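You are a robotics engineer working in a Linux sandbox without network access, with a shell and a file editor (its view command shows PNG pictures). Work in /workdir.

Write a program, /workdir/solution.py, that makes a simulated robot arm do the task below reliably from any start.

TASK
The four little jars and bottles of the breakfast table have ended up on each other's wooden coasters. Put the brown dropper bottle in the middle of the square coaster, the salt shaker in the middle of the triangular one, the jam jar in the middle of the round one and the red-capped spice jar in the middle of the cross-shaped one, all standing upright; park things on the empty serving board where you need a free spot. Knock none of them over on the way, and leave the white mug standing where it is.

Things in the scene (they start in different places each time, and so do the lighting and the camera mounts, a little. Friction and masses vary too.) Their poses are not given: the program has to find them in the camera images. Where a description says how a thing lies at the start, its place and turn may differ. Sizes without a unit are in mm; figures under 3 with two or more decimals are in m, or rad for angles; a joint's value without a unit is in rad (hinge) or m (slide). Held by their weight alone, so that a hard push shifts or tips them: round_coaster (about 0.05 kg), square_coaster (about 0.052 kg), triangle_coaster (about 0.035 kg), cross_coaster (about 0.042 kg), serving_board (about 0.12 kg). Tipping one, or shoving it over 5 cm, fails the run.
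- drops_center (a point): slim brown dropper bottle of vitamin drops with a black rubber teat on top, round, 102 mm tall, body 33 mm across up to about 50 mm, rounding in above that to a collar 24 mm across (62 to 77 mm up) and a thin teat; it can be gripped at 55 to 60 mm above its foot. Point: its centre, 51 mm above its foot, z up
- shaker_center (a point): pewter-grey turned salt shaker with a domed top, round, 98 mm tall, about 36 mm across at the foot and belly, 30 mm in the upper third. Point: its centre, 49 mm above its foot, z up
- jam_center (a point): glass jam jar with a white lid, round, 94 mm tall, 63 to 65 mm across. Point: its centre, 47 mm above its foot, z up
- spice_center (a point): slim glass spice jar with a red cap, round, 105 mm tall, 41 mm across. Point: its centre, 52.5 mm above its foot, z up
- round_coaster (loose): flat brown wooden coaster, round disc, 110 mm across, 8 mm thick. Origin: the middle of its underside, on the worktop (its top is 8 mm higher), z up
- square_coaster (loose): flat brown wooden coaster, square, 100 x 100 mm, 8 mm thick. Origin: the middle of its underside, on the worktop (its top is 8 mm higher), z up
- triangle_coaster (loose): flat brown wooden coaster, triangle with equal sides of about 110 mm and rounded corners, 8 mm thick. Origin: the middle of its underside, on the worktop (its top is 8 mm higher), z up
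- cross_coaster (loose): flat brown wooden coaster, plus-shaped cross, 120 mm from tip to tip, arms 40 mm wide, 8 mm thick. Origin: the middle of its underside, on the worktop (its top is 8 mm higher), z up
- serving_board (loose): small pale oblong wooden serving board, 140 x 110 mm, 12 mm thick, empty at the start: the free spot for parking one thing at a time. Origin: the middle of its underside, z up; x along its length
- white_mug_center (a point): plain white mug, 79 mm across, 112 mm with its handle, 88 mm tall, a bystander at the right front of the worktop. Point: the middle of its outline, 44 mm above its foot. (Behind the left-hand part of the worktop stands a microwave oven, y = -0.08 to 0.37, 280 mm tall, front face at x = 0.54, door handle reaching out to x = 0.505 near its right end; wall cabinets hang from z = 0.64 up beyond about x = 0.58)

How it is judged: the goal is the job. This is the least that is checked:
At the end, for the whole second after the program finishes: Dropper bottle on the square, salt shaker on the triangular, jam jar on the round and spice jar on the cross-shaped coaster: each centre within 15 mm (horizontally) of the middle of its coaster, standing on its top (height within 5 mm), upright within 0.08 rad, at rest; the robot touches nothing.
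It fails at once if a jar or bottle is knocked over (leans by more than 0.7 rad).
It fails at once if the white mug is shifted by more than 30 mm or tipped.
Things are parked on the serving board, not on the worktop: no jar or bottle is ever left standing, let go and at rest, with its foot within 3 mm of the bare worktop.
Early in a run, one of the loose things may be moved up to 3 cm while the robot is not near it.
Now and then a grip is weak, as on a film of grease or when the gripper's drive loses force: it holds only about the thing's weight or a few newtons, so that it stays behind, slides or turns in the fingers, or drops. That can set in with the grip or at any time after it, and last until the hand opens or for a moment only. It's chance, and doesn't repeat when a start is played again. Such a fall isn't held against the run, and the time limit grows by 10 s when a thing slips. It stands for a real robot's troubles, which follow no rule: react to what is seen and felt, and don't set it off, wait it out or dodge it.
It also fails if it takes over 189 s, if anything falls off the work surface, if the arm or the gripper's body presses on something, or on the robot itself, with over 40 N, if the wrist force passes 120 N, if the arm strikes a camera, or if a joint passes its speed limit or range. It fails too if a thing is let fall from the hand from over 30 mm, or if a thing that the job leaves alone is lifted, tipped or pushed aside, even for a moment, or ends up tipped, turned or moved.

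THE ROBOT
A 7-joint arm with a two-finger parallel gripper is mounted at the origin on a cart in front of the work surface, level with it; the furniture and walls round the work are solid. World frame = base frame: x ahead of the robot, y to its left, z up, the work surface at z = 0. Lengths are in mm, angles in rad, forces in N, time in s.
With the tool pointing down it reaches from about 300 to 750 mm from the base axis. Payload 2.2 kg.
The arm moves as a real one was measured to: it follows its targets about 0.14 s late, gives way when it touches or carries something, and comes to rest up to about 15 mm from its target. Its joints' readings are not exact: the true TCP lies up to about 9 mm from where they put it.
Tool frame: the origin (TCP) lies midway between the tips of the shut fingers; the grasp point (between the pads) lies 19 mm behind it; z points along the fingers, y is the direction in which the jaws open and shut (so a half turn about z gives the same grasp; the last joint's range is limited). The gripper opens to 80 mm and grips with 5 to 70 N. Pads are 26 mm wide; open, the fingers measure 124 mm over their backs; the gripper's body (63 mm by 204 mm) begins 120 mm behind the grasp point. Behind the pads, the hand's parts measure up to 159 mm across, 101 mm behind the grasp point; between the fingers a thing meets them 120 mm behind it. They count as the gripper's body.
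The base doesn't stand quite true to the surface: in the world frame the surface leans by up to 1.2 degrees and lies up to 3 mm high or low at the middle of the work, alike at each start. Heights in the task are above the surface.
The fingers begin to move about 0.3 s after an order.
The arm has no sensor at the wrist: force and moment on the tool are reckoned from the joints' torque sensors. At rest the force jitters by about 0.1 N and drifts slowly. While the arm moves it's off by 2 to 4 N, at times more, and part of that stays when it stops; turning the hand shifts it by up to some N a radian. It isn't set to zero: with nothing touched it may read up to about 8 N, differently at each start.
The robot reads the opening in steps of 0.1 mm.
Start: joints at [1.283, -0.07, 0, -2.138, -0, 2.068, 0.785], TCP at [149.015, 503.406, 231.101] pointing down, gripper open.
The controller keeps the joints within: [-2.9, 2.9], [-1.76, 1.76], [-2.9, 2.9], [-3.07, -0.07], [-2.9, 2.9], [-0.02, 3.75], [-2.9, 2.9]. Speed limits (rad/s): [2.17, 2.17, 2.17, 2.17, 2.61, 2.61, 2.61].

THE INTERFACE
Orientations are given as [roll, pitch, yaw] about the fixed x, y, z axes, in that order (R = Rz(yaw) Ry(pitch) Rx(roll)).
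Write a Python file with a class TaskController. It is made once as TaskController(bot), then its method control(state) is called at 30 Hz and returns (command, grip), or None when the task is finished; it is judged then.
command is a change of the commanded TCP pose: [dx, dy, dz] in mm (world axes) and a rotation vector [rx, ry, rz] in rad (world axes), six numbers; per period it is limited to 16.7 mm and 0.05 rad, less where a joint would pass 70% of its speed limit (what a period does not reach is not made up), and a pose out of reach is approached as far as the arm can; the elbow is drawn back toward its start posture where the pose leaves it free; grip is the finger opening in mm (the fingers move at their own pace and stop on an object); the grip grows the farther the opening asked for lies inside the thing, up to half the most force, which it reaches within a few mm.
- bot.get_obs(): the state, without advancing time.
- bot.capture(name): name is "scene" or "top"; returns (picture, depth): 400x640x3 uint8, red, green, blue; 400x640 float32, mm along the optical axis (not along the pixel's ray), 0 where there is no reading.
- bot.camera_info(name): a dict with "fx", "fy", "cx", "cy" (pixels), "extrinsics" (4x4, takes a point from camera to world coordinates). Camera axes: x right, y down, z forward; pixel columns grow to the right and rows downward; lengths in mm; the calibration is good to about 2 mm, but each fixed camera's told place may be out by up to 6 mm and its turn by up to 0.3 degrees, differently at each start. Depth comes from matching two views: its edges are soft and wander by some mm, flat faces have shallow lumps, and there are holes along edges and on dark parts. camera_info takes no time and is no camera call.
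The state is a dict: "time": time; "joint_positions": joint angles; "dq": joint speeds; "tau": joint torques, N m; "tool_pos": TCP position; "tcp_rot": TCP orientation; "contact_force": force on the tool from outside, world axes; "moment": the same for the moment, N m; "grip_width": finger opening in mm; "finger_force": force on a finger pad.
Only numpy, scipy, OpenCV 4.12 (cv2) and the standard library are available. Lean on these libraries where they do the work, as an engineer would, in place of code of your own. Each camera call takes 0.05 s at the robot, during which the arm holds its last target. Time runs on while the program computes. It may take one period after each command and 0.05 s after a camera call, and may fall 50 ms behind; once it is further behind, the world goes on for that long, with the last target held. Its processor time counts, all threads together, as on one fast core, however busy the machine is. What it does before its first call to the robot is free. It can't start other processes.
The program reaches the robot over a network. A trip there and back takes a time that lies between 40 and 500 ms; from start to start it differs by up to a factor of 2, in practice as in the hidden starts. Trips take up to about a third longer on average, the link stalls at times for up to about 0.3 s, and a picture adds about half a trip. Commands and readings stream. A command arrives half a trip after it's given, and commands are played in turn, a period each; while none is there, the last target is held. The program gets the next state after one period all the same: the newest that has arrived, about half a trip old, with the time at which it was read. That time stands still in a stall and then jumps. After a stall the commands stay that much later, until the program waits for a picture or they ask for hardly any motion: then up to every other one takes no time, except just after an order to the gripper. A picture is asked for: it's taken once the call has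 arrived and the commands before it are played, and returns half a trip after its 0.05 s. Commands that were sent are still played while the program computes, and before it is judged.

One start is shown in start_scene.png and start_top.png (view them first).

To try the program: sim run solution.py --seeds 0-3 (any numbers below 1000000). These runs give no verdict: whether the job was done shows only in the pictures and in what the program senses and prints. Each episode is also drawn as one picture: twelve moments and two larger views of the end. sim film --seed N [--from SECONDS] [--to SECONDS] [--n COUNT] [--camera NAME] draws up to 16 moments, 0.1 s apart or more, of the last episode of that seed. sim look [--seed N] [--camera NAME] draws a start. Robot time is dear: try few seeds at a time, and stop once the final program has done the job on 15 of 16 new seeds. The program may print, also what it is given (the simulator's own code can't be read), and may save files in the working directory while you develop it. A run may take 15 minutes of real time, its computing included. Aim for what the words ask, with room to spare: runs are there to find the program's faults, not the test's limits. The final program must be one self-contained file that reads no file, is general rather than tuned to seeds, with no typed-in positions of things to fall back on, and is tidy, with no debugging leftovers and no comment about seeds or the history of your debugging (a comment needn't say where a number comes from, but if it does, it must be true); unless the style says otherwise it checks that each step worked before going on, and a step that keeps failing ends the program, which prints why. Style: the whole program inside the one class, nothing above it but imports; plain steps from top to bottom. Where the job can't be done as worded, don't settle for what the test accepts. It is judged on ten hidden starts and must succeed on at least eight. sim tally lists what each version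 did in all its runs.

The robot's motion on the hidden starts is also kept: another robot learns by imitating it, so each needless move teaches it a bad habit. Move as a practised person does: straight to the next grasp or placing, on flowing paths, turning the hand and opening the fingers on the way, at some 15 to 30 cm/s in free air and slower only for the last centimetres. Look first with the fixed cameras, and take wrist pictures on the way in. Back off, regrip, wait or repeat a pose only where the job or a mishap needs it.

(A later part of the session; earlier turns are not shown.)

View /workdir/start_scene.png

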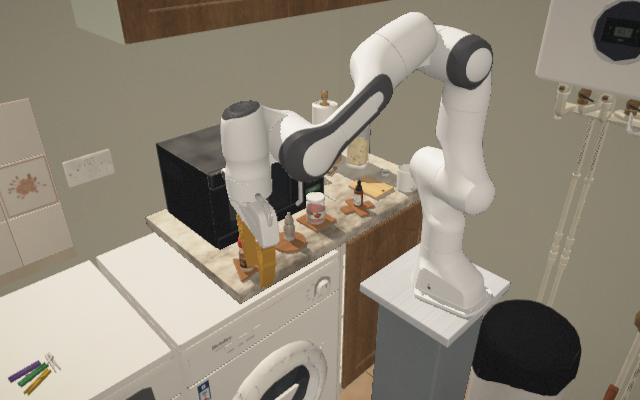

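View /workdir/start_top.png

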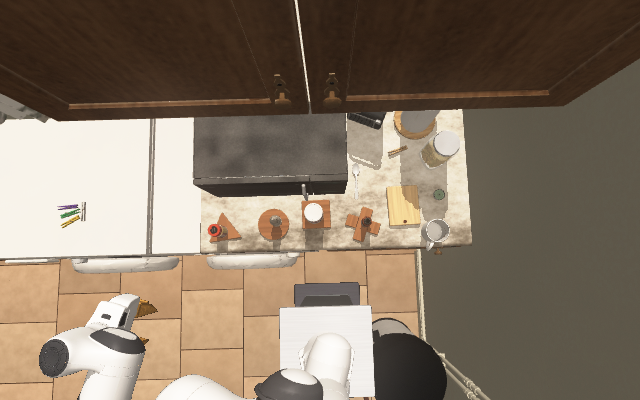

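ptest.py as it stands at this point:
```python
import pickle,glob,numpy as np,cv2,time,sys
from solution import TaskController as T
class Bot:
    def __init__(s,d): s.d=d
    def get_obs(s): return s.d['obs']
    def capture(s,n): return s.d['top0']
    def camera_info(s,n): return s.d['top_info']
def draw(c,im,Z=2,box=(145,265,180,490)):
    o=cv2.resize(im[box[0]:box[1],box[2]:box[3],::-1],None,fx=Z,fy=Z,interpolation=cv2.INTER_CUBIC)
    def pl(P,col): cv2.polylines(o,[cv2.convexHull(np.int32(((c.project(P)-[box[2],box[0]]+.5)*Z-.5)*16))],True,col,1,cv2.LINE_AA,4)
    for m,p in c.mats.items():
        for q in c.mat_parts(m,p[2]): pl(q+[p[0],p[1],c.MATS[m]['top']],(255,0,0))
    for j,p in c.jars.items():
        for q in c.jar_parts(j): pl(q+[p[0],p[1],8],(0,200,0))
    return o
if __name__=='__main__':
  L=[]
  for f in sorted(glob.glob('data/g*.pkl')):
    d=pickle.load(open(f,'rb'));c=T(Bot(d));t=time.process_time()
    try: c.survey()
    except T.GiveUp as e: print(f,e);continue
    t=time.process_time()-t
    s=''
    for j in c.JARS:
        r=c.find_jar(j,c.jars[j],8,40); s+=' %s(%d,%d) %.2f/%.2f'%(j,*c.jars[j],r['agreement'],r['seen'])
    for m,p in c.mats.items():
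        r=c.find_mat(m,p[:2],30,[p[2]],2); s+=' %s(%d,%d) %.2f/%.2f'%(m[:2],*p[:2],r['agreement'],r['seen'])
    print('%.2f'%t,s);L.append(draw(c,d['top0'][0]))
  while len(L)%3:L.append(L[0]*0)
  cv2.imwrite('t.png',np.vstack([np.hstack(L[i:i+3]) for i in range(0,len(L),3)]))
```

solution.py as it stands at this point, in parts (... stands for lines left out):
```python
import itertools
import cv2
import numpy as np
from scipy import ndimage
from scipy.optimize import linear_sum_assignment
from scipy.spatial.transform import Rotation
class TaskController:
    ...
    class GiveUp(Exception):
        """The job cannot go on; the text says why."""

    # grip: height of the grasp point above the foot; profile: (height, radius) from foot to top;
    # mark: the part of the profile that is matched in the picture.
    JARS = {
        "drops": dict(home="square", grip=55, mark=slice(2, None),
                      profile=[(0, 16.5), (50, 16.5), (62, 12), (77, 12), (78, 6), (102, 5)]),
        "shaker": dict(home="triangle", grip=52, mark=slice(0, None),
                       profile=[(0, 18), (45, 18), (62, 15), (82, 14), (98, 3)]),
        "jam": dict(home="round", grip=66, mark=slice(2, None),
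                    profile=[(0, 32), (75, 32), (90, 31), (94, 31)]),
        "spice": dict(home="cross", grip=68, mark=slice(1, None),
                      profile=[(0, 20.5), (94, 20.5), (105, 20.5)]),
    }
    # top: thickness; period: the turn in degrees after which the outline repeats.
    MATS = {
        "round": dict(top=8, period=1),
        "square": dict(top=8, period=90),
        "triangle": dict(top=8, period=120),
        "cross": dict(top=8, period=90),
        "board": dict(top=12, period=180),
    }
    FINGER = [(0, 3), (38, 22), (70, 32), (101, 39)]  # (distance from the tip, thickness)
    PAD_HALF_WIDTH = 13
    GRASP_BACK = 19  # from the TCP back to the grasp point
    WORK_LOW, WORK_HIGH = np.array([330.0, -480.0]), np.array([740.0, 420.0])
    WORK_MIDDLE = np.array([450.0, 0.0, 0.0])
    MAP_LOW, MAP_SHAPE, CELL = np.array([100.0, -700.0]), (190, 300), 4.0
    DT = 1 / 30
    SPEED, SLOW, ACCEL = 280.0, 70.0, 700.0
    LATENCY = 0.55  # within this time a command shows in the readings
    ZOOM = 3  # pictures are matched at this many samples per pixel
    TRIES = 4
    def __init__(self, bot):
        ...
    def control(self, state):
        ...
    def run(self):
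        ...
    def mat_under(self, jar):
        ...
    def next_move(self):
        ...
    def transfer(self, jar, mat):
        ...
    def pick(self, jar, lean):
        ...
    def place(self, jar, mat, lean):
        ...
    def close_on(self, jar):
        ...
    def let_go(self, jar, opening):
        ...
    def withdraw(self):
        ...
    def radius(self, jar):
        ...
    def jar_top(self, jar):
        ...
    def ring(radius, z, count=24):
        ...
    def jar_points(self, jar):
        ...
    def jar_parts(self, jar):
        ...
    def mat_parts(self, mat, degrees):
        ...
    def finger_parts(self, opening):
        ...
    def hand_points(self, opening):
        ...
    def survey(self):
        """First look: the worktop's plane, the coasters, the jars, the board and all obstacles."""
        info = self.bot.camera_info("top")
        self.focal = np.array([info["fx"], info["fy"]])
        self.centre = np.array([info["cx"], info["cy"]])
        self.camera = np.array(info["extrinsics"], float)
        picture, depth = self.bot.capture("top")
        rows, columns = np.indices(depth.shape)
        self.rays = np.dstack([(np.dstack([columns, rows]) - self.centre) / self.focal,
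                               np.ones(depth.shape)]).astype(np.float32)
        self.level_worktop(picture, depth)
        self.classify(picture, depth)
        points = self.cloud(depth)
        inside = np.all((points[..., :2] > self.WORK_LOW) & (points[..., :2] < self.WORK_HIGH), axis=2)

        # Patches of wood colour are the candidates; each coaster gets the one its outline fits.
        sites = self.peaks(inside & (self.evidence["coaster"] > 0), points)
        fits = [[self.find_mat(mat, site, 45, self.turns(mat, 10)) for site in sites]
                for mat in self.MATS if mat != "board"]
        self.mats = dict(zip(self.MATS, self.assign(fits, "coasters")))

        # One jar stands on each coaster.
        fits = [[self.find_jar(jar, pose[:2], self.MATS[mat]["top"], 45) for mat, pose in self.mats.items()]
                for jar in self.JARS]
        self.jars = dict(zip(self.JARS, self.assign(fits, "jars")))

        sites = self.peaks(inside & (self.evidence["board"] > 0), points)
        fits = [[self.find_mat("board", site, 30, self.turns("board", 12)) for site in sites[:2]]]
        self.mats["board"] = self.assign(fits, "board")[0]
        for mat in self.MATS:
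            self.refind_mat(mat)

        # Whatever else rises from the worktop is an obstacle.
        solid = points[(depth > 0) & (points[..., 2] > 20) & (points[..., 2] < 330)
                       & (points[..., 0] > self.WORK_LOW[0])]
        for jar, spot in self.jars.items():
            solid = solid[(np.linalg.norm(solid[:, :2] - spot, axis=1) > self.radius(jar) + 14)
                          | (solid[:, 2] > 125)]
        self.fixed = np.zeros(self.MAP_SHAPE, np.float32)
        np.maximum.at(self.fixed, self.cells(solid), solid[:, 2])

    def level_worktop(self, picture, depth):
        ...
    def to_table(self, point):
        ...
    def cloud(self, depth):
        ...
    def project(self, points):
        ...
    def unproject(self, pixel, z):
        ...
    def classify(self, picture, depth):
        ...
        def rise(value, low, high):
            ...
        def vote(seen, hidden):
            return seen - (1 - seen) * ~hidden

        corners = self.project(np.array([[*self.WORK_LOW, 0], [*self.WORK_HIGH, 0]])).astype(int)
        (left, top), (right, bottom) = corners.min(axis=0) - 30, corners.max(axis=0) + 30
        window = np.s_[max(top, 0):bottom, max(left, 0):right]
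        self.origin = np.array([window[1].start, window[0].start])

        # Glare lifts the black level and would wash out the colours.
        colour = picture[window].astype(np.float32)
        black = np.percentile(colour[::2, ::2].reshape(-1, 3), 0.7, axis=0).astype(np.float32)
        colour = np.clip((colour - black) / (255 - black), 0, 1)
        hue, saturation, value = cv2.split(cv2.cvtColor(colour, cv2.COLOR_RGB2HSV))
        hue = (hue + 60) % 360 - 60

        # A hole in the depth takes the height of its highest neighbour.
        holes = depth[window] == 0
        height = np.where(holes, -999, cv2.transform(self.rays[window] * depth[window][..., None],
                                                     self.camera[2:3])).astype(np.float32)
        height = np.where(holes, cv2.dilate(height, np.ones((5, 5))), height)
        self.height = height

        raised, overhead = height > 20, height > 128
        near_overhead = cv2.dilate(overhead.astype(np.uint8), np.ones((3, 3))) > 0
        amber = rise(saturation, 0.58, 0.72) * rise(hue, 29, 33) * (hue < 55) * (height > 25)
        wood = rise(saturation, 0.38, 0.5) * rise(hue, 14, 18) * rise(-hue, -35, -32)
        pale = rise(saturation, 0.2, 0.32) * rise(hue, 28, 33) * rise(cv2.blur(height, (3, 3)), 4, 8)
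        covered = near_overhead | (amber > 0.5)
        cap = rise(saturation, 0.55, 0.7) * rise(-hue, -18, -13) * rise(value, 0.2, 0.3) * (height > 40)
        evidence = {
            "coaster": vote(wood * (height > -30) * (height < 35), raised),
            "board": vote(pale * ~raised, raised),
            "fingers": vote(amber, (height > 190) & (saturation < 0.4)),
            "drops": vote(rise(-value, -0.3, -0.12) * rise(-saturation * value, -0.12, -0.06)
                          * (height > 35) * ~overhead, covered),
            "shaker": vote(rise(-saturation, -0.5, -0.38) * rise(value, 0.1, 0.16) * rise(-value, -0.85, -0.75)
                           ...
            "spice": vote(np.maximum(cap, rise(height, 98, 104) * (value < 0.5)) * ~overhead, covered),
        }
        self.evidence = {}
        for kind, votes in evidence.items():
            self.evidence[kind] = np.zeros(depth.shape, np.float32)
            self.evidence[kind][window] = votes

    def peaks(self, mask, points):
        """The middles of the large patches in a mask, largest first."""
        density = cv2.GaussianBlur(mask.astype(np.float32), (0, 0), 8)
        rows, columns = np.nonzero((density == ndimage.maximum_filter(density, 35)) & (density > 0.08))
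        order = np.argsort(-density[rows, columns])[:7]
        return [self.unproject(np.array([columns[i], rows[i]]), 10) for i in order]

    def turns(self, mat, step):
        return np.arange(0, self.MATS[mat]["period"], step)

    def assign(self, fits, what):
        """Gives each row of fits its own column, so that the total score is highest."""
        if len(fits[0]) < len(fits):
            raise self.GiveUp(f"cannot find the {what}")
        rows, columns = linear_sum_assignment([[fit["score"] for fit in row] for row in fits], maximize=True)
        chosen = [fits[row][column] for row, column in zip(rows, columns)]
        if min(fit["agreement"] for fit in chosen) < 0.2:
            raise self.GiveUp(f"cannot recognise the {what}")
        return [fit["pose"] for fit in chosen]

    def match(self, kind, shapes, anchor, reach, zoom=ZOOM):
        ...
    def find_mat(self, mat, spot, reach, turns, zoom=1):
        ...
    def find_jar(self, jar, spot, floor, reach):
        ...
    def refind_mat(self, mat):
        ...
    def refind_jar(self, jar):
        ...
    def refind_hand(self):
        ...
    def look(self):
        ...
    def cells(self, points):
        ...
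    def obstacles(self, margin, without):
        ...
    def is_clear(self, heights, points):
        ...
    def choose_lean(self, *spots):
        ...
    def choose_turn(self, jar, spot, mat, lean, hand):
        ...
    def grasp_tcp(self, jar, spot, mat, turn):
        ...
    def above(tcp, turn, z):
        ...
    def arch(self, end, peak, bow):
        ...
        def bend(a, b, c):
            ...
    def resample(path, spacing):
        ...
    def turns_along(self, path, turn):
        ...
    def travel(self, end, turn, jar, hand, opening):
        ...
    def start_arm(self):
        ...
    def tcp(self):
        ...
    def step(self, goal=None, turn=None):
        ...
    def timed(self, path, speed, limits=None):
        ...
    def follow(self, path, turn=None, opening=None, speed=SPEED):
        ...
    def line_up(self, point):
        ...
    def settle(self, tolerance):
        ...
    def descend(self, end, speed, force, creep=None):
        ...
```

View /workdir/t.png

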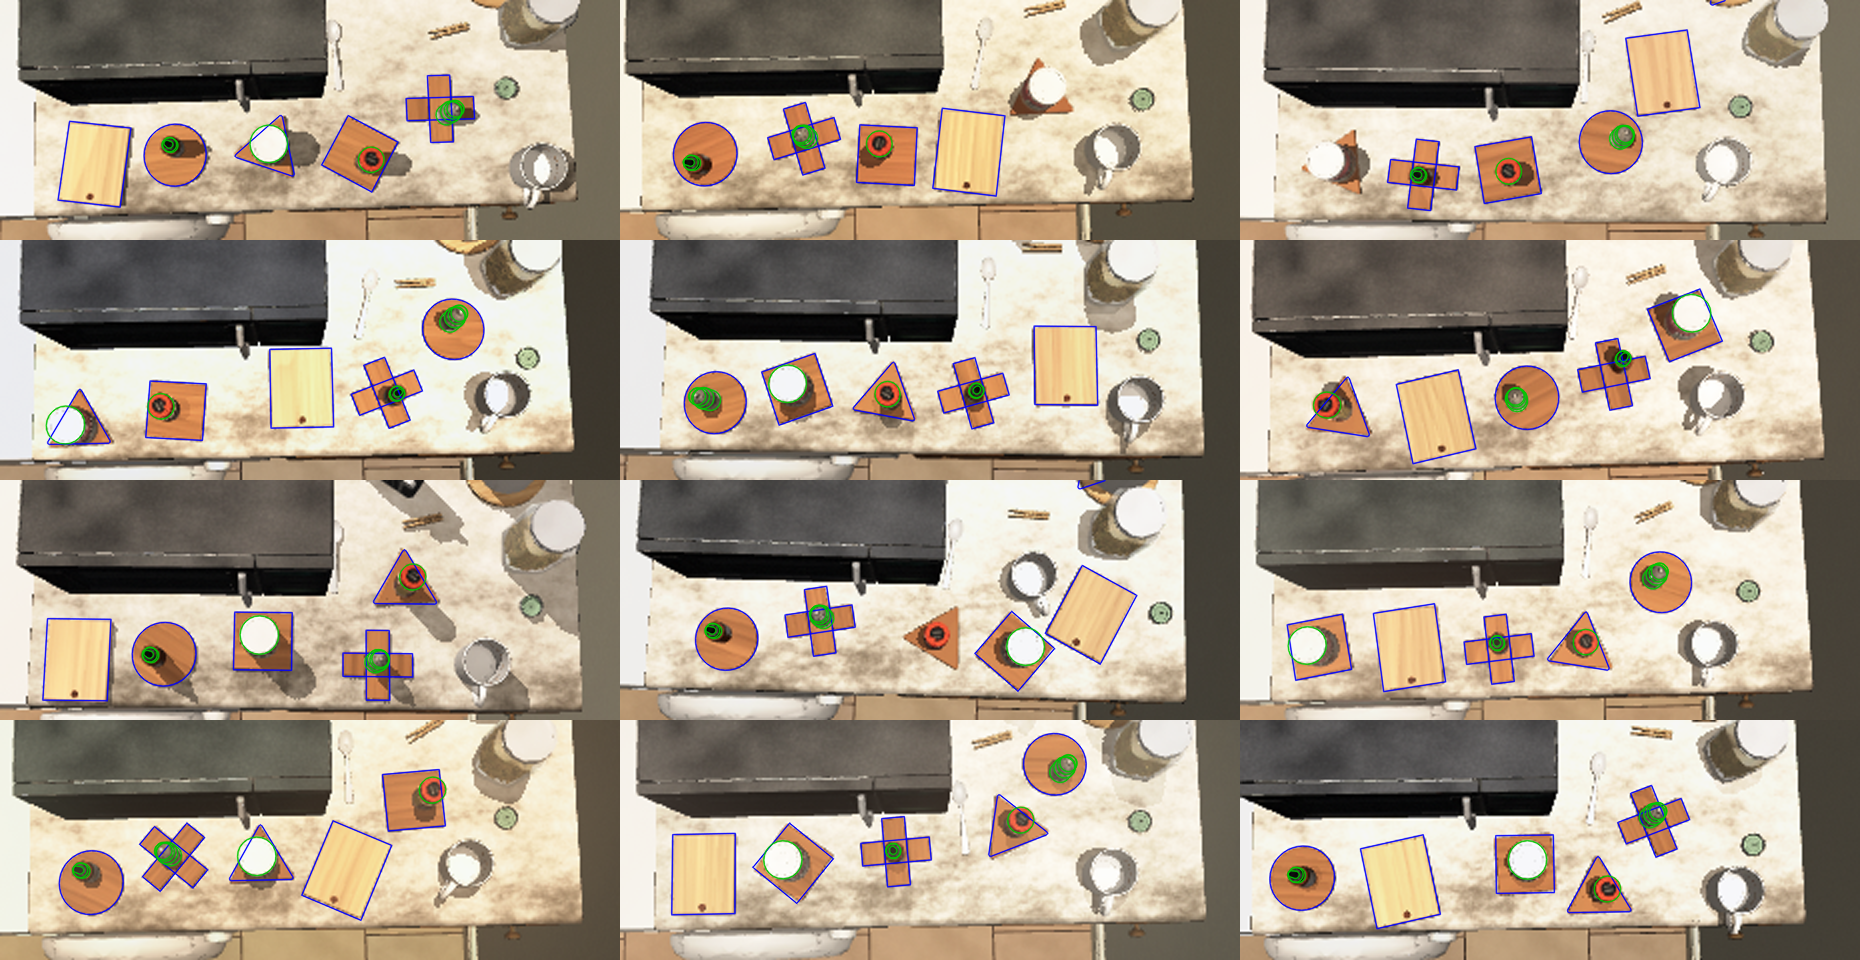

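```bash
cd /workdir; python3 - <<'E'
s=open('solution.py').read()
a=s.index('    def peaks(');b=s.index('    def turns(')
s=s[:a]+'''    def patches(self, mask, count):
        """The middles of the largest patches in a mask."""
        mask, spots = mask.astype(np.float32), []
        for _ in range(count):
            pixel = cv2.minMaxLoc(cv2.blur(cv2.blur(mask, (27, 27)), (11, 11)))[3]
            cv2.circle(mask, pixel, 22, 0, -1)
            spots.append(self.unproject(np.array(pixel), 10))
        return spots

'''+s[b:]
s=s.replace('self.peaks(inside & (self.evidence["coaster"] > 0), points)','self.patches(inside & (self.evidence["coaster"] > 0), 5)')
s=s.replace('self.peaks(inside & (self.evidence["board"] > 0), points)','self.patches(inside & (self.evidence["board"] > 0), 2)').replace('sites[:2]','sites')
s=s.replace('''        inside = np.all((points[..., :2] > self.WORK_LOW) & (points[..., :2] < self.WORK_HIGH), axis=2)
''','''        inside = (points[..., 0] > self.WORK_LOW[0]) & (np.linalg.norm(points[..., :2], axis=2) < self.REACH)
''').replace('''    WORK_MIDDLE =''','''    REACH = 770.0
    WORK_MIDDLE =''')
s=s.replace('''        if len(fits[0]) < len(fits):
            raise self.GiveUp(f"cannot find the {what}")
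''','').replace('"agreement"] for fit in chosen) < 0.2','"agreement"] for fit in chosen) < -0.2')
open('solution.py','w').write(s)
E
OMP_NUM_THREADS=1 python3 ptest.py
cat > p2.py <<'E'
from ptest import *
rows={k:[] for k in T.JARS}
for f in sorted(glob.glob('data/g*.pkl')):
    d=pickle.load(open(f,'rb'));c=T(Bot(d))
    try:c.survey()
    except T.GiveUp: continue
    for j,p in c.jars.items():
        u,v=c.project(np.r_[p,70]).round().astype(int);box=(v-15,v+15,u-15,u+15)
        e=cv2.resize(np.uint8((c.evidence[j][box[0]:box[1],box[2]:box[3]]+1)*127),None,fx=6,fy=6,interpolation=cv2.INTER_NEAREST)
        c2=c.jars;m=c.mats;c.mats={};c.jars={}
        o=draw(c,d['top0'][0],6,box);c.jars=c2;c.mats=m
        e=np.dstack([e]*3)
        for q in c.jar_parts(j):
            for im in(o,e):cv2.polylines(im,[cv2.convexHull(np.int32(((c.project(q+[p[0],p[1],8])-[box[2],box[0]]+.5)*6-.5)*16))],True,(0,200,0),1,cv2.LINE_AA,4)
        rows[j].append(np.vstack([o,e]))
for n,ks in(('t.png',('drops','shaker')),('s.png',('jam','spice'))):
    cv2.imwrite(n,np.vstack([np.hstack((rows[k]*2)[i:i+10]) for k in ks for i in(0,10)]))
E
python3 p2.py
```

View /workdir/t.png

View /workdir/s.png

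```text
0.21  drops(433,-29) -0.07/0.58 shaker(418,-218) 0.71/0.82 jam(431,296) 0.98/0.91 spice(503,-335) 0.96/0.87 ro(438,-51) 0.95/0.84 sq(432,303) 0.87/0.46 tr(505,-336) 0.92/0.55 cr(433,-219) 0.90/0.77 bo(434,103) 0.78/0.87
0.16  drops(464,183) 0.36/0.64 shaker(510,-297) 0.61/0.80 jam(459,16) 0.98/0.91 spice(427,-151) 0.96/0.88 ro(452,185) 0.97/0.80 sq(445,-141) 0.96/0.76 tr(458,17) 0.84/0.30 cr(521,-287) 0.88/0.75 bo(441,327) 0.87/0.91
0.17  drops(419,334) 0.35/0.57 shaker(462,153) 0.84/0.81 jam(533,-251) 0.97/0.91 spice(443,25) 0.96/0.89 ro(438,330) 0.97/0.80 sq(430,16) 0.97/0.74 tr(530,-254) 0.87/0.30 cr(461,159) 0.95/0.76 bo(433,-126) 0.90/0.92
0.16  drops(424,175) 0.38/0.59 shaker(492,-164) 0.78/0.82 jam(447,323) 0.98/0.92 spice(430,26) 0.97/0.88 ro(486,-148) 0.95/0.81 sq(437,30) 0.95/0.73 tr(445,323) 0.78/0.28 cr(429,177) 0.95/0.80 bo(609,-240) 0.80/0.78
0.17  drops(447,187) 0.04/0.62 shaker(454,348) 0.68/0.80 jam(422,-122) 0.98/0.92 spice(437,39) 0.91/0.82 ro(464,181) 0.94/0.81 sq(419,-128) 0.85/0.52 tr(432,40) 0.96/0.53 cr(449,352) 0.86/0.73 bo(538,-241) 0.78/0.69
0.16  drops(445,-202) 0.29/0.61 shaker(578,-311) 0.44/0.80 jam(402,348) 0.99/0.95 spice(429,190) 0.89/0.85 ro(565,-317) 0.90/0.79 sq(429,179) 0.92/0.74 tr(407,350) 0.89/0.27 cr(454,-193) 0.90/0.75 bo(465,-42) 0.87/0.70
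0.16  drops(466,-120) 0.20/0.55 shaker(463,332) 0.47/0.82 jam(449,173) 0.97/0.93 spice(544,-247) 0.99/0.91 ro(450,-133) 0.96/0.81 sq(551,-249) 0.92/0.70 tr(443,177) 0.95/0.31 cr(460,328) 0.85/0.74 bo(458,16) 0.77/0.86
0.16  drops(450,8) 0.24/0.56 shaker(446,299) 0.52/0.81 jam(453,-119) 0.97/0.92 spice(603,-201) 0.96/0.88 ro(440,308) 0.91/0.79 sq(611,-197) 0.93/0.67 tr(450,-123) 0.83/0.27 cr(448,7) 0.92/0.78 bo(432,152) 0.86/0.91
0.18  drops(456,-116) 0.23/0.63 shaker(442,349) 0.54/0.83 jam(463,197) 0.96/0.91 spice(447,30) 0.93/0.85 ro(438,340) 0.92/0.78 sq(463,196) 0.88/0.46 tr(450,36) 0.96/0.51 cr(459,-116) 0.92/0.79 bo(509,-279) 0.88/0.88
data/gx_34849.pkl cannot recognise the jars
0.26  drops(515,-168) 0.44/0.62 shaker(455,9) 0.88/0.80 jam(584,-281) 0.94/0.89 spice(446,311) 0.97/0.88 ro(461,-7) 0.96/0.81 sq(582,-286) 0.86/0.48 tr(441,313) 0.88/0.61 cr(498,-159) 0.95/0.82 bo(432,149) 0.87/0.91
0.26  drops(422,208) 0.48/0.64 shaker(418,-166) 0.80/0.83 jam(454,30) 0.97/0.91 spice(550,-217) 0.95/0.86 ro(429,198) 0.96/0.81 sq(453,28) 0.92/0.53 tr(554,-218) 0.90/0.55 cr(414,-170) 0.90/0.77 bo(418,347) 0.83/0.91
0.26  drops(436,-124) -0.04/0.60 shaker(434,346) 0.67/0.82 jam(431,30) 0.97/0.92 spice(541,-254) 0.89/0.85 ro(441,339) 0.94/0.76 sq(542,-263) 0.89/0.70 tr(432,35) 0.77/0.26 cr(440,-125) 0.91/0.80 bo(446,188) 0.84/0.90
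0.25  drops(444,303) 0.21/0.59 shaker(476,126) 0.91/0.84 jam(429,-218) 0.97/0.93 spice(445,-71) 0.96/0.90 ro(436,296) 0.93/0.81 sq(427,-213) 0.88/0.49 tr(448,-78) 0.95/0.58 cr(472,132) 0.87/0.73 bo(495,-348) 0.85/0.87
0.24  drops(438,36) 0.38/0.53 shaker(554,-239) 0.37/0.76 jam(438,350) 0.98/0.93 spice(435,-110) 0.93/0.87 ro(548,-253) 0.92/0.80 sq(442,356) 0.90/0.42 tr(434,-107) 0.88/0.60 cr(433,37) 0.96/0.78 bo(438,195) 0.81/0.89
0.26  drops(577,-221) -0.11/0.39 shaker(463,12) 0.96/0.87 jam(429,191) 0.99/0.94 spice(427,-193) 0.92/0.85 ro(556,-225) 0.93/0.77 sq(427,192) 0.86/0.45 tr(429,-191) 0.94/0.53 cr(469,10) 0.91/0.75 bo(477,340) 0.74/0.51
0.25  drops(433,54) 0.41/0.54 shaker(534,-248) 0.62/0.81 jam(414,-117) 0.97/0.91 spice(425,351) 0.95/0.87 ro(432,33) 0.98/0.81 sq(418,-114) 0.90/0.52 tr(428,353) 0.94/0.52 cr(526,-260) 0.89/0.73 bo(443,163) 0.83/0.88
0.23  drops(442,327) 0.54/0.62 shaker(471,190) 0.73/0.82 jam(458,38) 0.96/0.91 spice(560,-248) 0.93/0.84 ro(426,328) 0.96/0.80 sq(559,-233) 0.95/0.71 tr(458,35) 0.87/0.31 cr(468,186) 0.93/0.73 bo(439,-112) 0.79/0.91
0.27  drops(474,14) 0.37/0.61 shaker(613,-278) 0.66/0.82 jam(462,194) 0.97/0.91 spice(518,-193) 0.97/0.89 ro(628,-269) 0.93/0.77 sq(463,193) 0.86/0.48 tr(516,-190) 0.88/0.60 cr(479,12) 0.93/0.79 bo(447,349) 0.87/0.91
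0.17  drops(441,337) 0.38/0.61 shaker(538,-254) 0.74/0.82 jam(459,-37) 0.97/0.91 spice(410,-164) 0.93/0.88 ro(440,347) 0.95/0.81 sq(461,-34) 0.81/0.55 tr(407,-161) 0.94/0.62 cr(531,-261) 0.86/0.74 bo(432,179) 0.85/0.88
```

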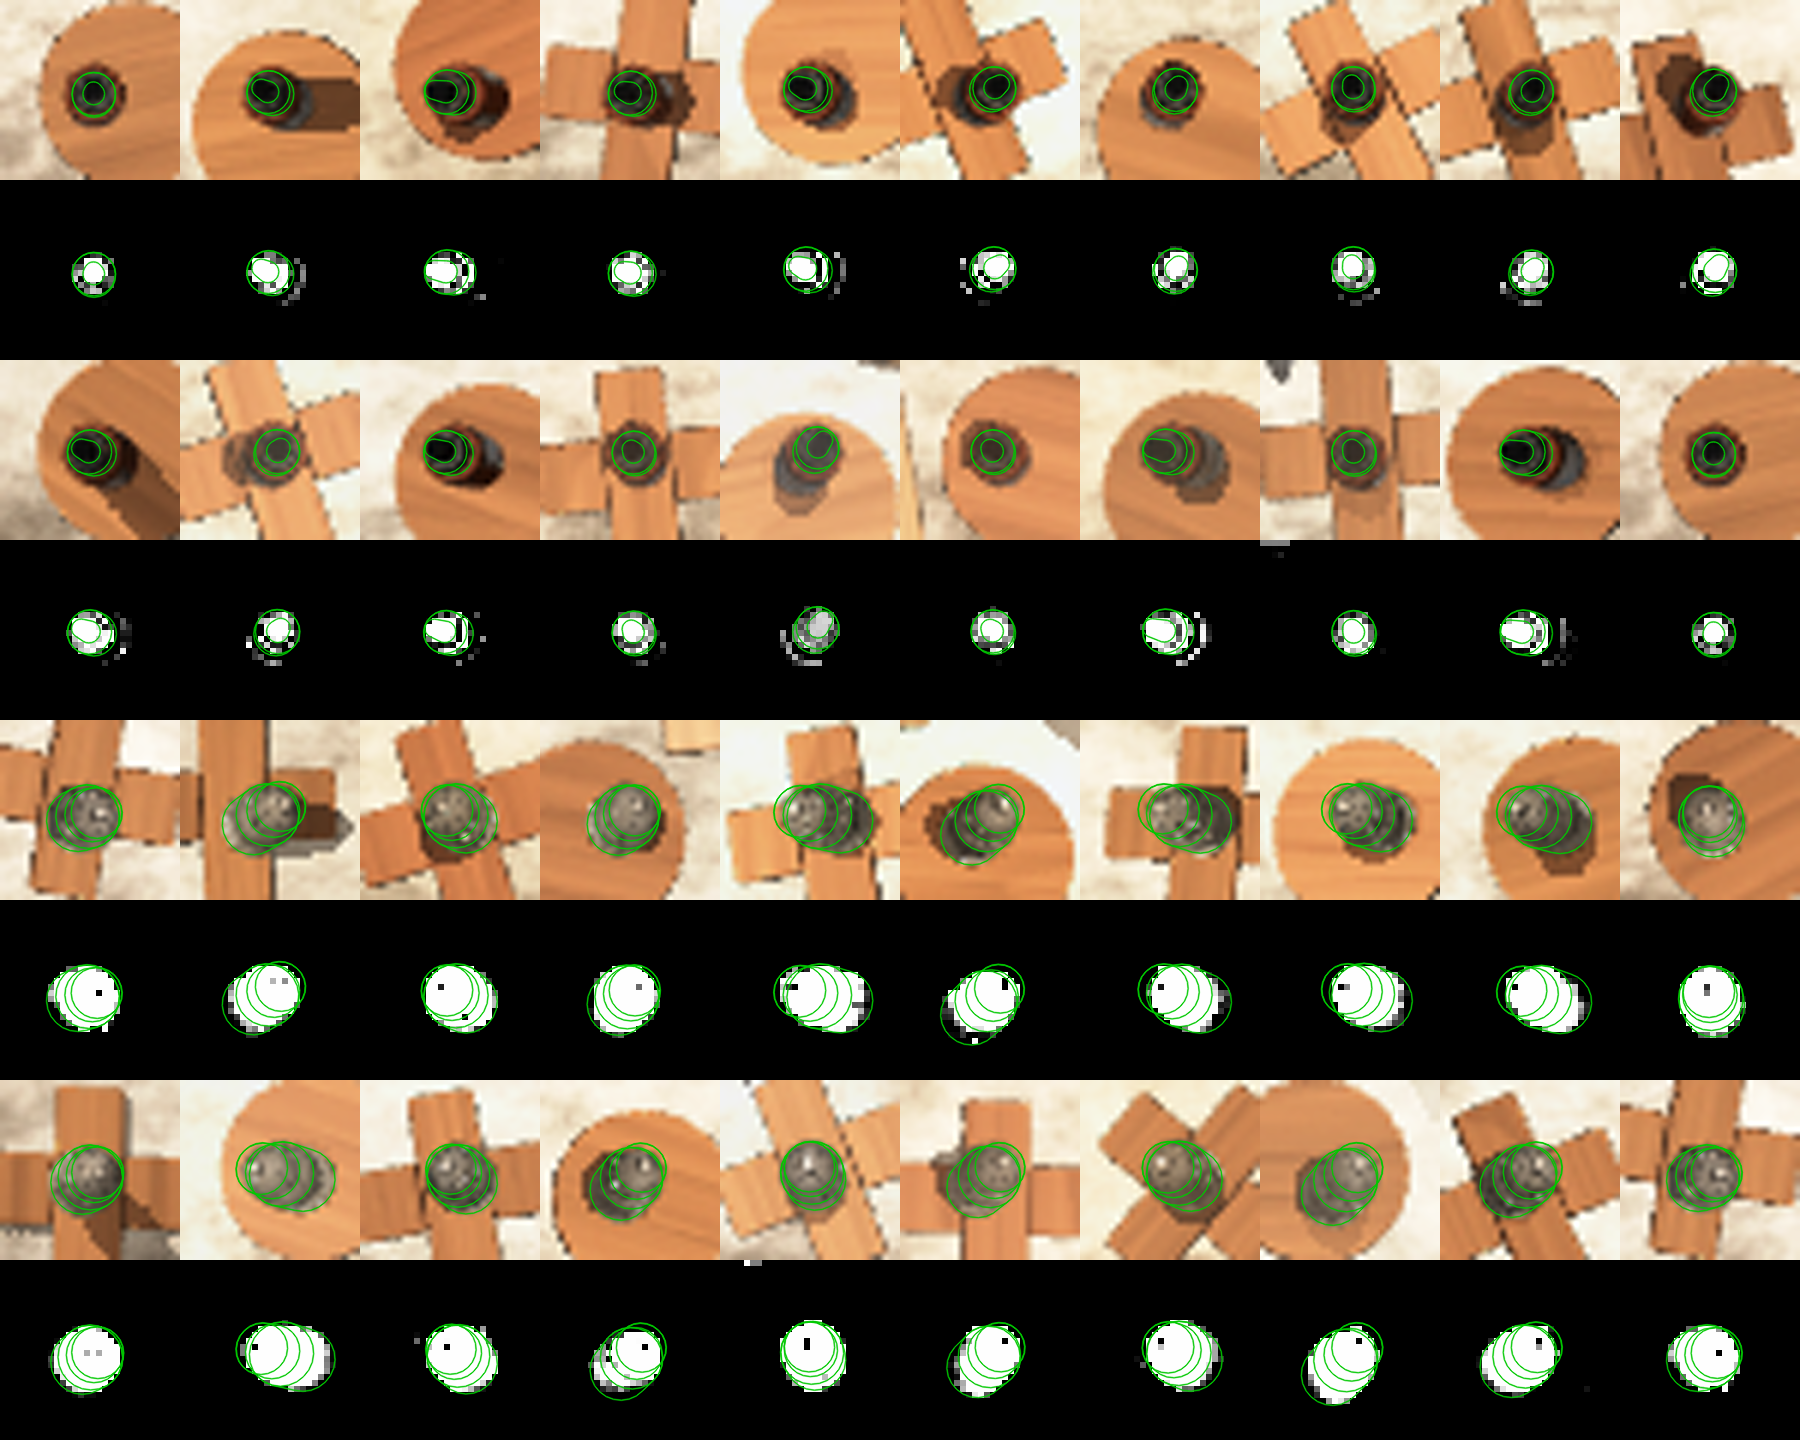

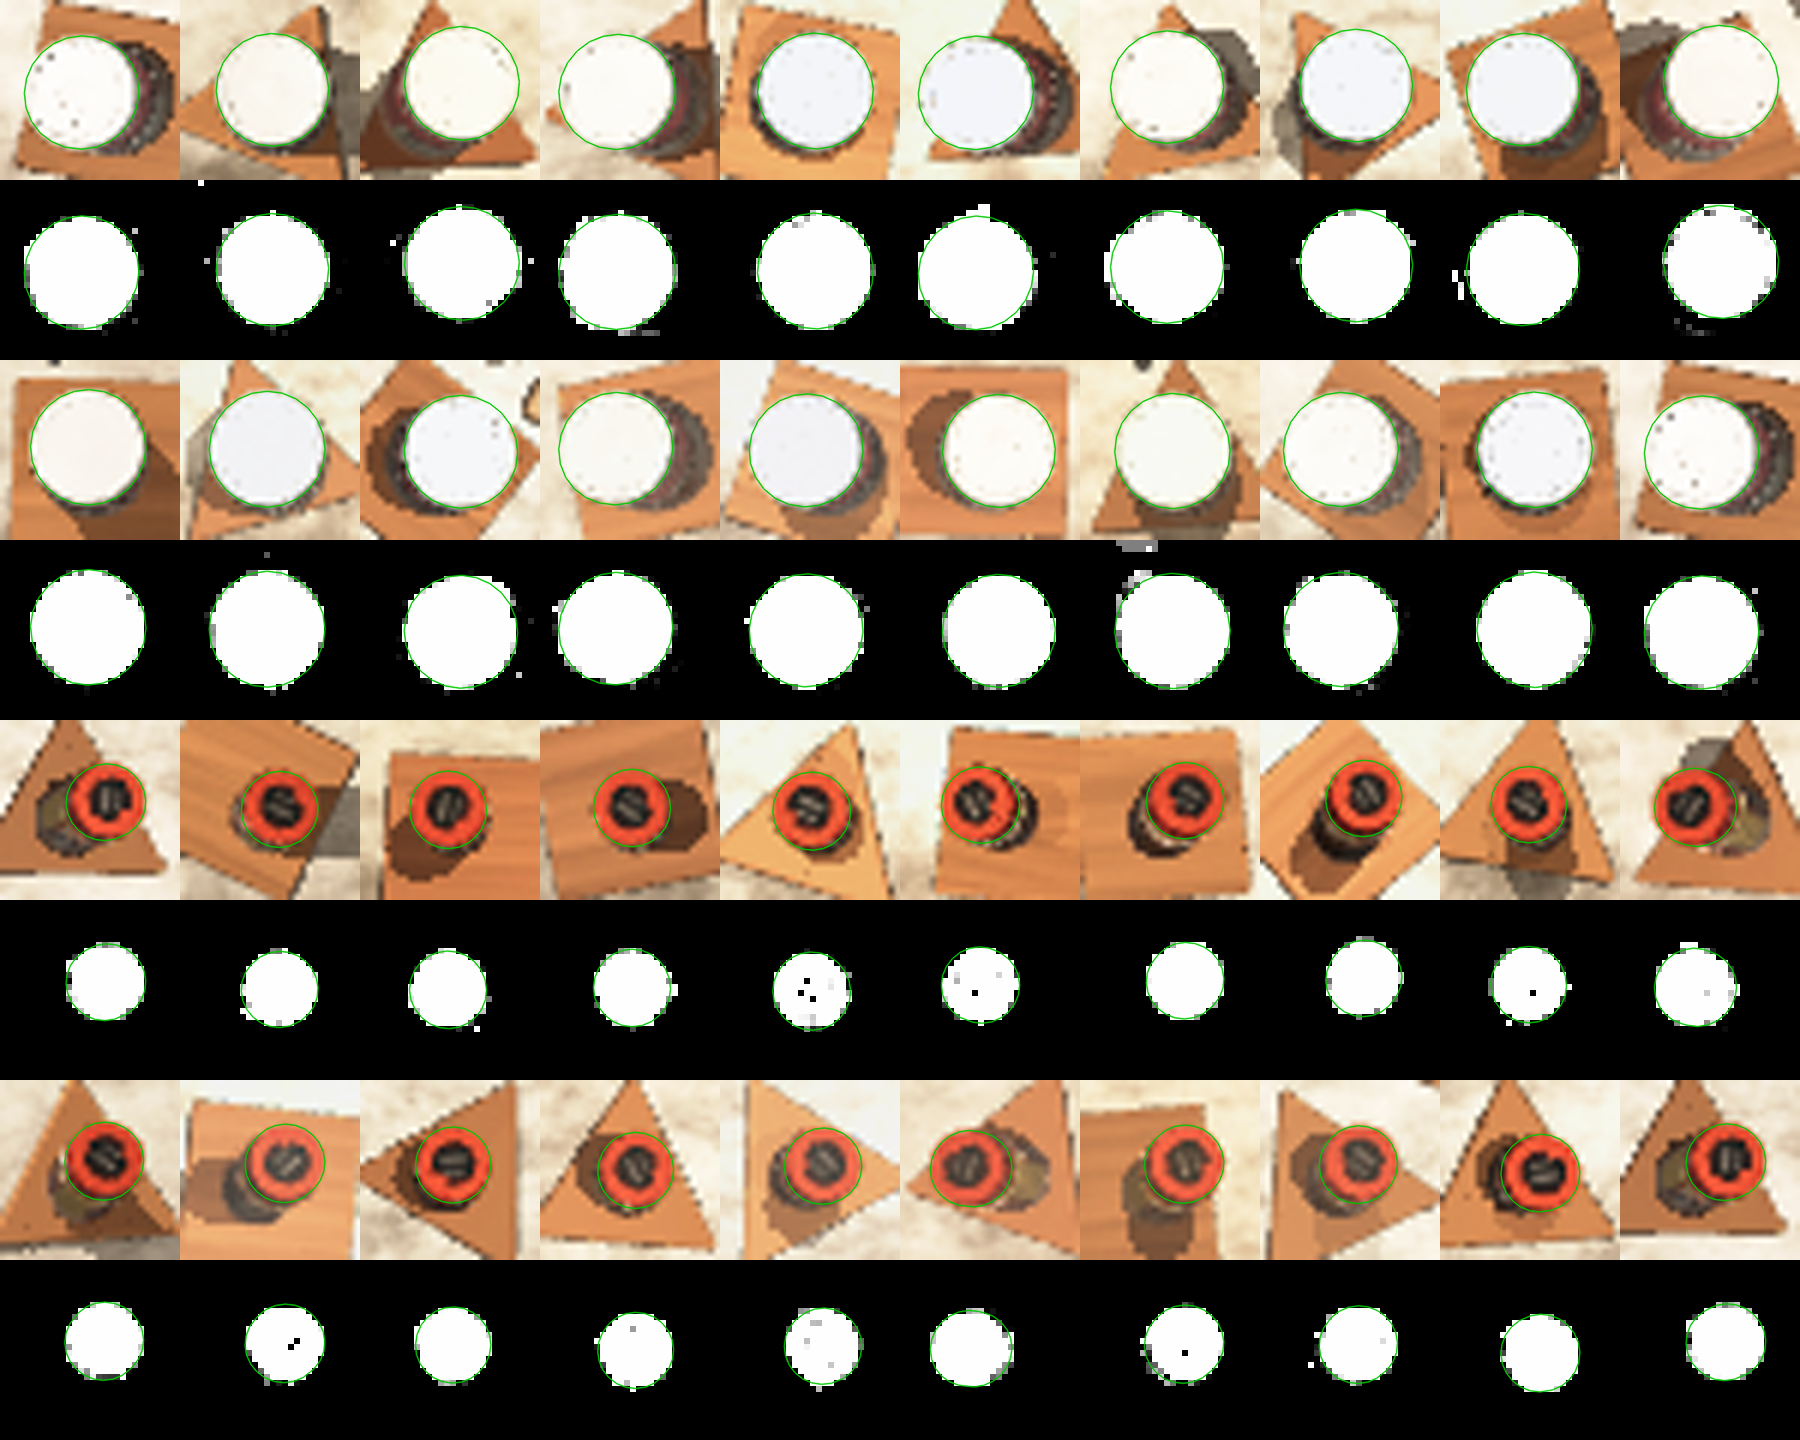

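```bash
cd /workdir; python3 - <<'E'
s=open('solution.py').read()
s=s.replace('''rise(-value, -0.3, -0.12) * rise(-saturation * value, -0.12, -0.06)
                          * (height > 35)''','''rise(-value, -0.46, -0.3) * rise(-saturation * value, -0.2, -0.1)
                          * rise(height, 35, 50)''')
s=s.replace('''mark=slice(0, None),
                       profile=[(0, 18), (45, 18), (62, 15), (82, 14), (98, 3)]''','''mark=slice(1, None),
                       profile=[(0, 18), (12, 16), (40, 18), (72, 15), (86, 7), (98, 2)]''')
s=s.replace('rise(value, 0.1, 0.16) * rise(-value','rise(value, 0.08, 0.14) * rise(-value')
s=s.replace('"agreement"] for fit in chosen) < -0.2','"agreement"] for fit in chosen) < 0.1')
open('solution.py','w').write(s)
E
OMP_NUM_THREADS=1 python3 ptest.py | cut -c1-130
cat > dbg_tail.py <<'E'


import pickle, traceback
Base = TaskController
class Bot:
    def __init__(s, b, o): s.b=b; s.o=o
    def get_obs(s): return s.b.get_obs()
    def camera_info(s,n): return s.b.camera_info(n)
    def capture(s,n):
        r=s.b.capture(n); s.o.pics.append(dict(name=n,pic=r,st=s.b.get_obs(),k=len(s.o.log))); return r
class TaskController(Base):
    def __init__(s, bot):
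        s.log=[]; s.pics=[]; s.ev=[]; s.info={n:bot.camera_info(n) for n in('top','scene')}
        s.tag=int(s.info['top']['extrinsics'][0][3]*100); print('tag',s.tag)
        Base.__init__(s,Bot(bot,s))
    def say(s,*a): print('%.1f'%s.state['time'],*a)
    def control(s, st):
        try: r=Base.control(s,st)
        except Exception:
            print(traceback.format_exc()); r=None
        if r is None or len(s.log)%600==599:
            pickle.dump(dict(log=s.log,pics=s.pics,info=s.info,ev=s.ev),open('/workdir/data/r_%d.pkl'%s.tag,'wb'))
        if r is None:
            if hasattr(s,'jars'): s.say('END',{j:(s.jars[j]-s.mats[v['home']][:2]).round(1).tolist() for j,v in s.JARS.items()})
        else: s.log.append(dict(st=st,goal=s.goal.copy(),target=s.target.copy(),sag=s.sag.copy(),tcp=s.tcp(),op=s.opening,held=s.held,turn=s.turn.as_rotvec()))
        return r
    def look(s,*a,**k):
        j0=dict(s.jars);m0=dict(s.mats);h0=s.hand_error.copy()
        r=Base.look(s,*a,**k)
        s.pics[-1].update(jars=dict(s.jars),mats=dict(s.mats),he=s.hand_error.copy(),held=s.held)
        ch={j:(s.jars[j]-j0[j]).round(1).tolist() for j in j0 if np.linalg.norm(s.jars[j]-j0[j])>2}
        ch.update({j:(s.mats[j]-m0[j]).round(1).tolist() for j in m0 if np.linalg.norm((s.mats[j]-m0[j])[:2])>2})
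        s.say('  look he',s.hand_error[:2].round(1) if (h0!=s.hand_error).any() else None,ch)
        return r
    def transfer(s,jar,mat):
        s.say('MOVE',jar,s.jars[jar].round(),mat,s.mats[mat].round()); s.ev.append((len(s.log),'move'))
        return (yield from Base.transfer(s,jar,mat))
    def close_on(s,jar):
        s.ev.append((len(s.log),'close')); e=(s.tcp()-s.goal).round(1)
        r=yield from Base.close_on(s,jar); s.say('  closed',r,s.held_width,round(s.state['finger_force'],1),'err',e); return r
    def let_go(s,*a):
        s.ev.append((len(s.log),'open')); s.say('  open w',s.state['grip_width'],'tcp',s.tcp().round(1),'err',(s.tcp()-s.goal).round(1))
        return (yield from Base.let_go(s,*a))
    def descend(s,*a,**k):
        s.ev.append((len(s.log),'desc'))
        r=yield from Base.descend(s,*a,**k)
        if r: s.say('  touch',(s.tcp()-a[0]).round(1))
        return r
E
cat > go.sh <<'E'
cd /workdir; cat solution.py dbg_tail.py > dbg.py; sim run dbg.py --seeds $1
E
bash go.sh 0
```

```text
0.24  drops(434,-29) 0.82/0.74 shaker(418,-218) 0.89/0.85 jam(431,296) 0.98/0.91 spice(503,-335) 0.96/0.87 ro(438,-51) 0.95/0.84 s
0.24  drops(464,181) 0.95/0.76 shaker(509,-296) 0.87/0.81 jam(459,16) 0.98/0.91 spice(427,-151) 0.96/0.88 ro(452,185) 0.97/0.80 sq
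0.23  drops(419,333) 0.83/0.75 shaker(462,152) 0.98/0.86 jam(533,-251) 0.97/0.91 spice(443,25) 0.96/0.89 ro(438,330) 0.97/0.80 sq(
0.24  drops(424,174) 0.88/0.77 shaker(491,-163) 0.94/0.87 jam(447,323) 0.98/0.92 spice(430,26) 0.97/0.88 ro(486,-148) 0.95/0.81 sq
0.27  drops(446,187) 0.73/0.71 shaker(454,346) 0.91/0.84 jam(422,-122) 0.98/0.92 spice(437,39) 0.91/0.82 ro(464,181) 0.94/0.81 sq(
0.24  drops(444,-202) 0.79/0.75 shaker(577,-310) 0.72/0.80 jam(402,348) 0.99/0.95 spice(429,190) 0.89/0.85 ro(565,-317) 0.90/0.79 
0.26  drops(467,-120) 0.89/0.80 shaker(462,330) 0.77/0.81 jam(449,173) 0.97/0.93 spice(544,-247) 0.99/0.91 ro(450,-133) 0.96/0.81 
0.27  drops(449,8) 0.82/0.78 shaker(446,296) 0.83/0.81 jam(453,-119) 0.97/0.92 spice(603,-201) 0.96/0.88 ro(440,308) 0.91/0.79 sq(
0.24  drops(456,-116) 0.85/0.76 shaker(441,348) 0.82/0.83 jam(463,197) 0.96/0.91 spice(447,30) 0.93/0.85 ro(438,340) 0.92/0.78 sq(
0.27  drops(440,-73) 0.70/0.70 shaker(406,-372) 0.89/0.84 jam(414,-214) 0.97/0.92 spice(407,261) 0.95/0.84 ro(423,-374) 0.94/0.78 
0.27  drops(515,-168) 0.81/0.75 shaker(454,9) 0.96/0.85 jam(584,-281) 0.94/0.89 spice(446,311) 0.97/0.88 ro(461,-7) 0.96/0.81 sq(5
0.26  drops(421,208) 0.86/0.76 shaker(417,-164) 0.95/0.86 jam(454,30) 0.97/0.91 spice(550,-217) 0.95/0.86 ro(429,198) 0.96/0.81 sq
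0.25  drops(437,-124) 0.76/0.72 shaker(433,344) 0.96/0.84 jam(431,30) 0.97/0.92 spice(541,-254) 0.89/0.85 ro(441,339) 0.94/0.76 sq
0.26  drops(444,302) 0.78/0.77 shaker(475,125) 0.98/0.90 jam(429,-218) 0.97/0.93 spice(445,-71) 0.96/0.90 ro(436,296) 0.93/0.81 sq
0.27  drops(439,36) 0.92/0.79 shaker(553,-238) 0.71/0.76 jam(438,350) 0.98/0.93 spice(435,-110) 0.93/0.87 ro(548,-253) 0.92/0.80 s
0.26  drops(576,-221) 0.97/0.82 shaker(462,11) 0.98/0.91 jam(429,191) 0.99/0.94 spice(427,-193) 0.92/0.85 ro(556,-225) 0.93/0.77 s
0.24  drops(433,53) 0.95/0.80 shaker(533,-247) 0.84/0.83 jam(414,-117) 0.97/0.91 spice(425,351) 0.95/0.87 ro(432,33) 0.98/0.81 sq(
0.28  drops(441,327) 0.89/0.81 shaker(471,189) 0.93/0.84 jam(458,38) 0.96/0.91 spice(560,-248) 0.93/0.84 ro(426,328) 0.96/0.80 sq(
0.28  drops(474,14) 0.92/0.78 shaker(612,-276) 0.90/0.85 jam(462,194) 0.97/0.91 spice(518,-193) 0.97/0.89 ro(628,-269) 0.93/0.77 s
0.27  drops(441,338) 0.78/0.79 shaker(537,-251) 0.96/0.85 jam(459,-37) 0.97/0.91 spice(410,-164) 0.93/0.88 ro(440,347) 0.95/0.81 s
seed 0: ran (49.59 s, 0.38 s of it while the program computed)
  peaks (forces smoothed over 0.04 s; joint_speed as a share of its limit): {'wrist_N': 45.12, 'joint_speed': 0.72}
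  printed:
    tag 37305
    0.0 MOVE drops [425. 175.] board [ 609. -240.    8.]
    2.9   look he [0.2 1.7] {}
    5.8   closed True 29.391000000000002 35.0 err [-1.7 -0.4  5.2]
    9.1   look he None {}
    10.7   touch [ 0.5  0.2 12.5]
    10.7   open w 29.391000000000002 tcp [ 617.6 -243.4   50.6] err [0.5 0.2 0. ]
    11.4 MOVE spice [430.  26.] cross [429. 177.  84.]
    14.1   look he [0.6 2.9] {'drops': [1.7, 3.8]}
    16.9   closed True 38.178000000000004 35.0 err [-1.5 -0.7  2.4]
    18.6   look he [-3.3  5.9] {}
    20.1   touch [ 1.9 -2.8 11.8]
    20.1   open w 38.178000000000004 tcp [438.8 174.8  58.8] err [ 1.9 -2.8  0. ]
    20.7 MOVE drops [ 610. -237.] square [438.  30.  10.]
    23.7   look he None {'spice': [9.1, -3.6]}
    26.6   closed True 29.29 35.0 err [-1.8  0.3  4. ]
    29.5   look he [-0.7  5.2] {}
    31.1   open w 29.29 tcp [446.8  29.7  48.9] err [ 0.4 -0.9 14.2]
    31.9 MOVE spice [441. 171.] cross [429. 177.  84.]
    34.0   look he [-0.7  6.1] {'spice': [0.5, 14.5]}
    34.9   touch [-23.3 -34.  -21. ]
    No grip on the spice; trying again.
    34.9   open w 73.02300000000001 tcp [425.4 152.4  37.5] err [ -7.9 -32.1   0. ]
    36.4   look he [4.1 2.1] {}
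    36.4 MOVE spice [441. 186.] cross [429. 177.  84.]
    37.5   look he [-3.1  6.1] {}
    38.7   touch [  0.2 -40.4 -46. ]
    No grip on the spice; trying again.
    38.7   open w 73.02300000000001 tcp [449.  146.1  12.5] err [  7.5 -39.4   0. ]
    40.3   look he [4.1 2.9] {'cross': [26.1, -3.0, 4.0], 'board': [1.8, -0.9, -4.0]}
    40.3 MOVE spice [441. 186.] cross [456. 174.  88.]
    41.4   look he [-3.3  6.2] {}
    42.5   touch [ 14.8 -43.5 -44.9]
    No grip on the spice; trying again.
    42.5   open w 73.02300000000001 tcp [463.5 143.   13.6] err [ 24.7 -42.2   0. ]
    44.1   look he [6.2 2.4] {'cross': [27.0, -1.2, 0.0]}
    44.1 MOVE spice [441. 186.] cross [483. 173.  88.]
    45.2   look he [-1.2  6.3] {}
    46.5   touch [ 37.3 -46.1 -44.7]
    No grip on the spice; trying again.
    46.5   open w 73.02300000000001 tcp [486.1 140.4  13.8] err [ 43.7 -45.3   0. ]
    48.1   look he [4.9 2. ] {'cross': [14.0, 2.9, 0.0]}
    Giving up: the spice does not get onto its coaster
    48.1 END {'drops': [-0.4, -0.1], 'shaker': [46.4, -486.1], 'jam': [-38.7, 472.3], 'spice': [-55.2, 10.1]}
seed 0 drawn, picture: /workdir/pics/film_23_0.png
1 run
```

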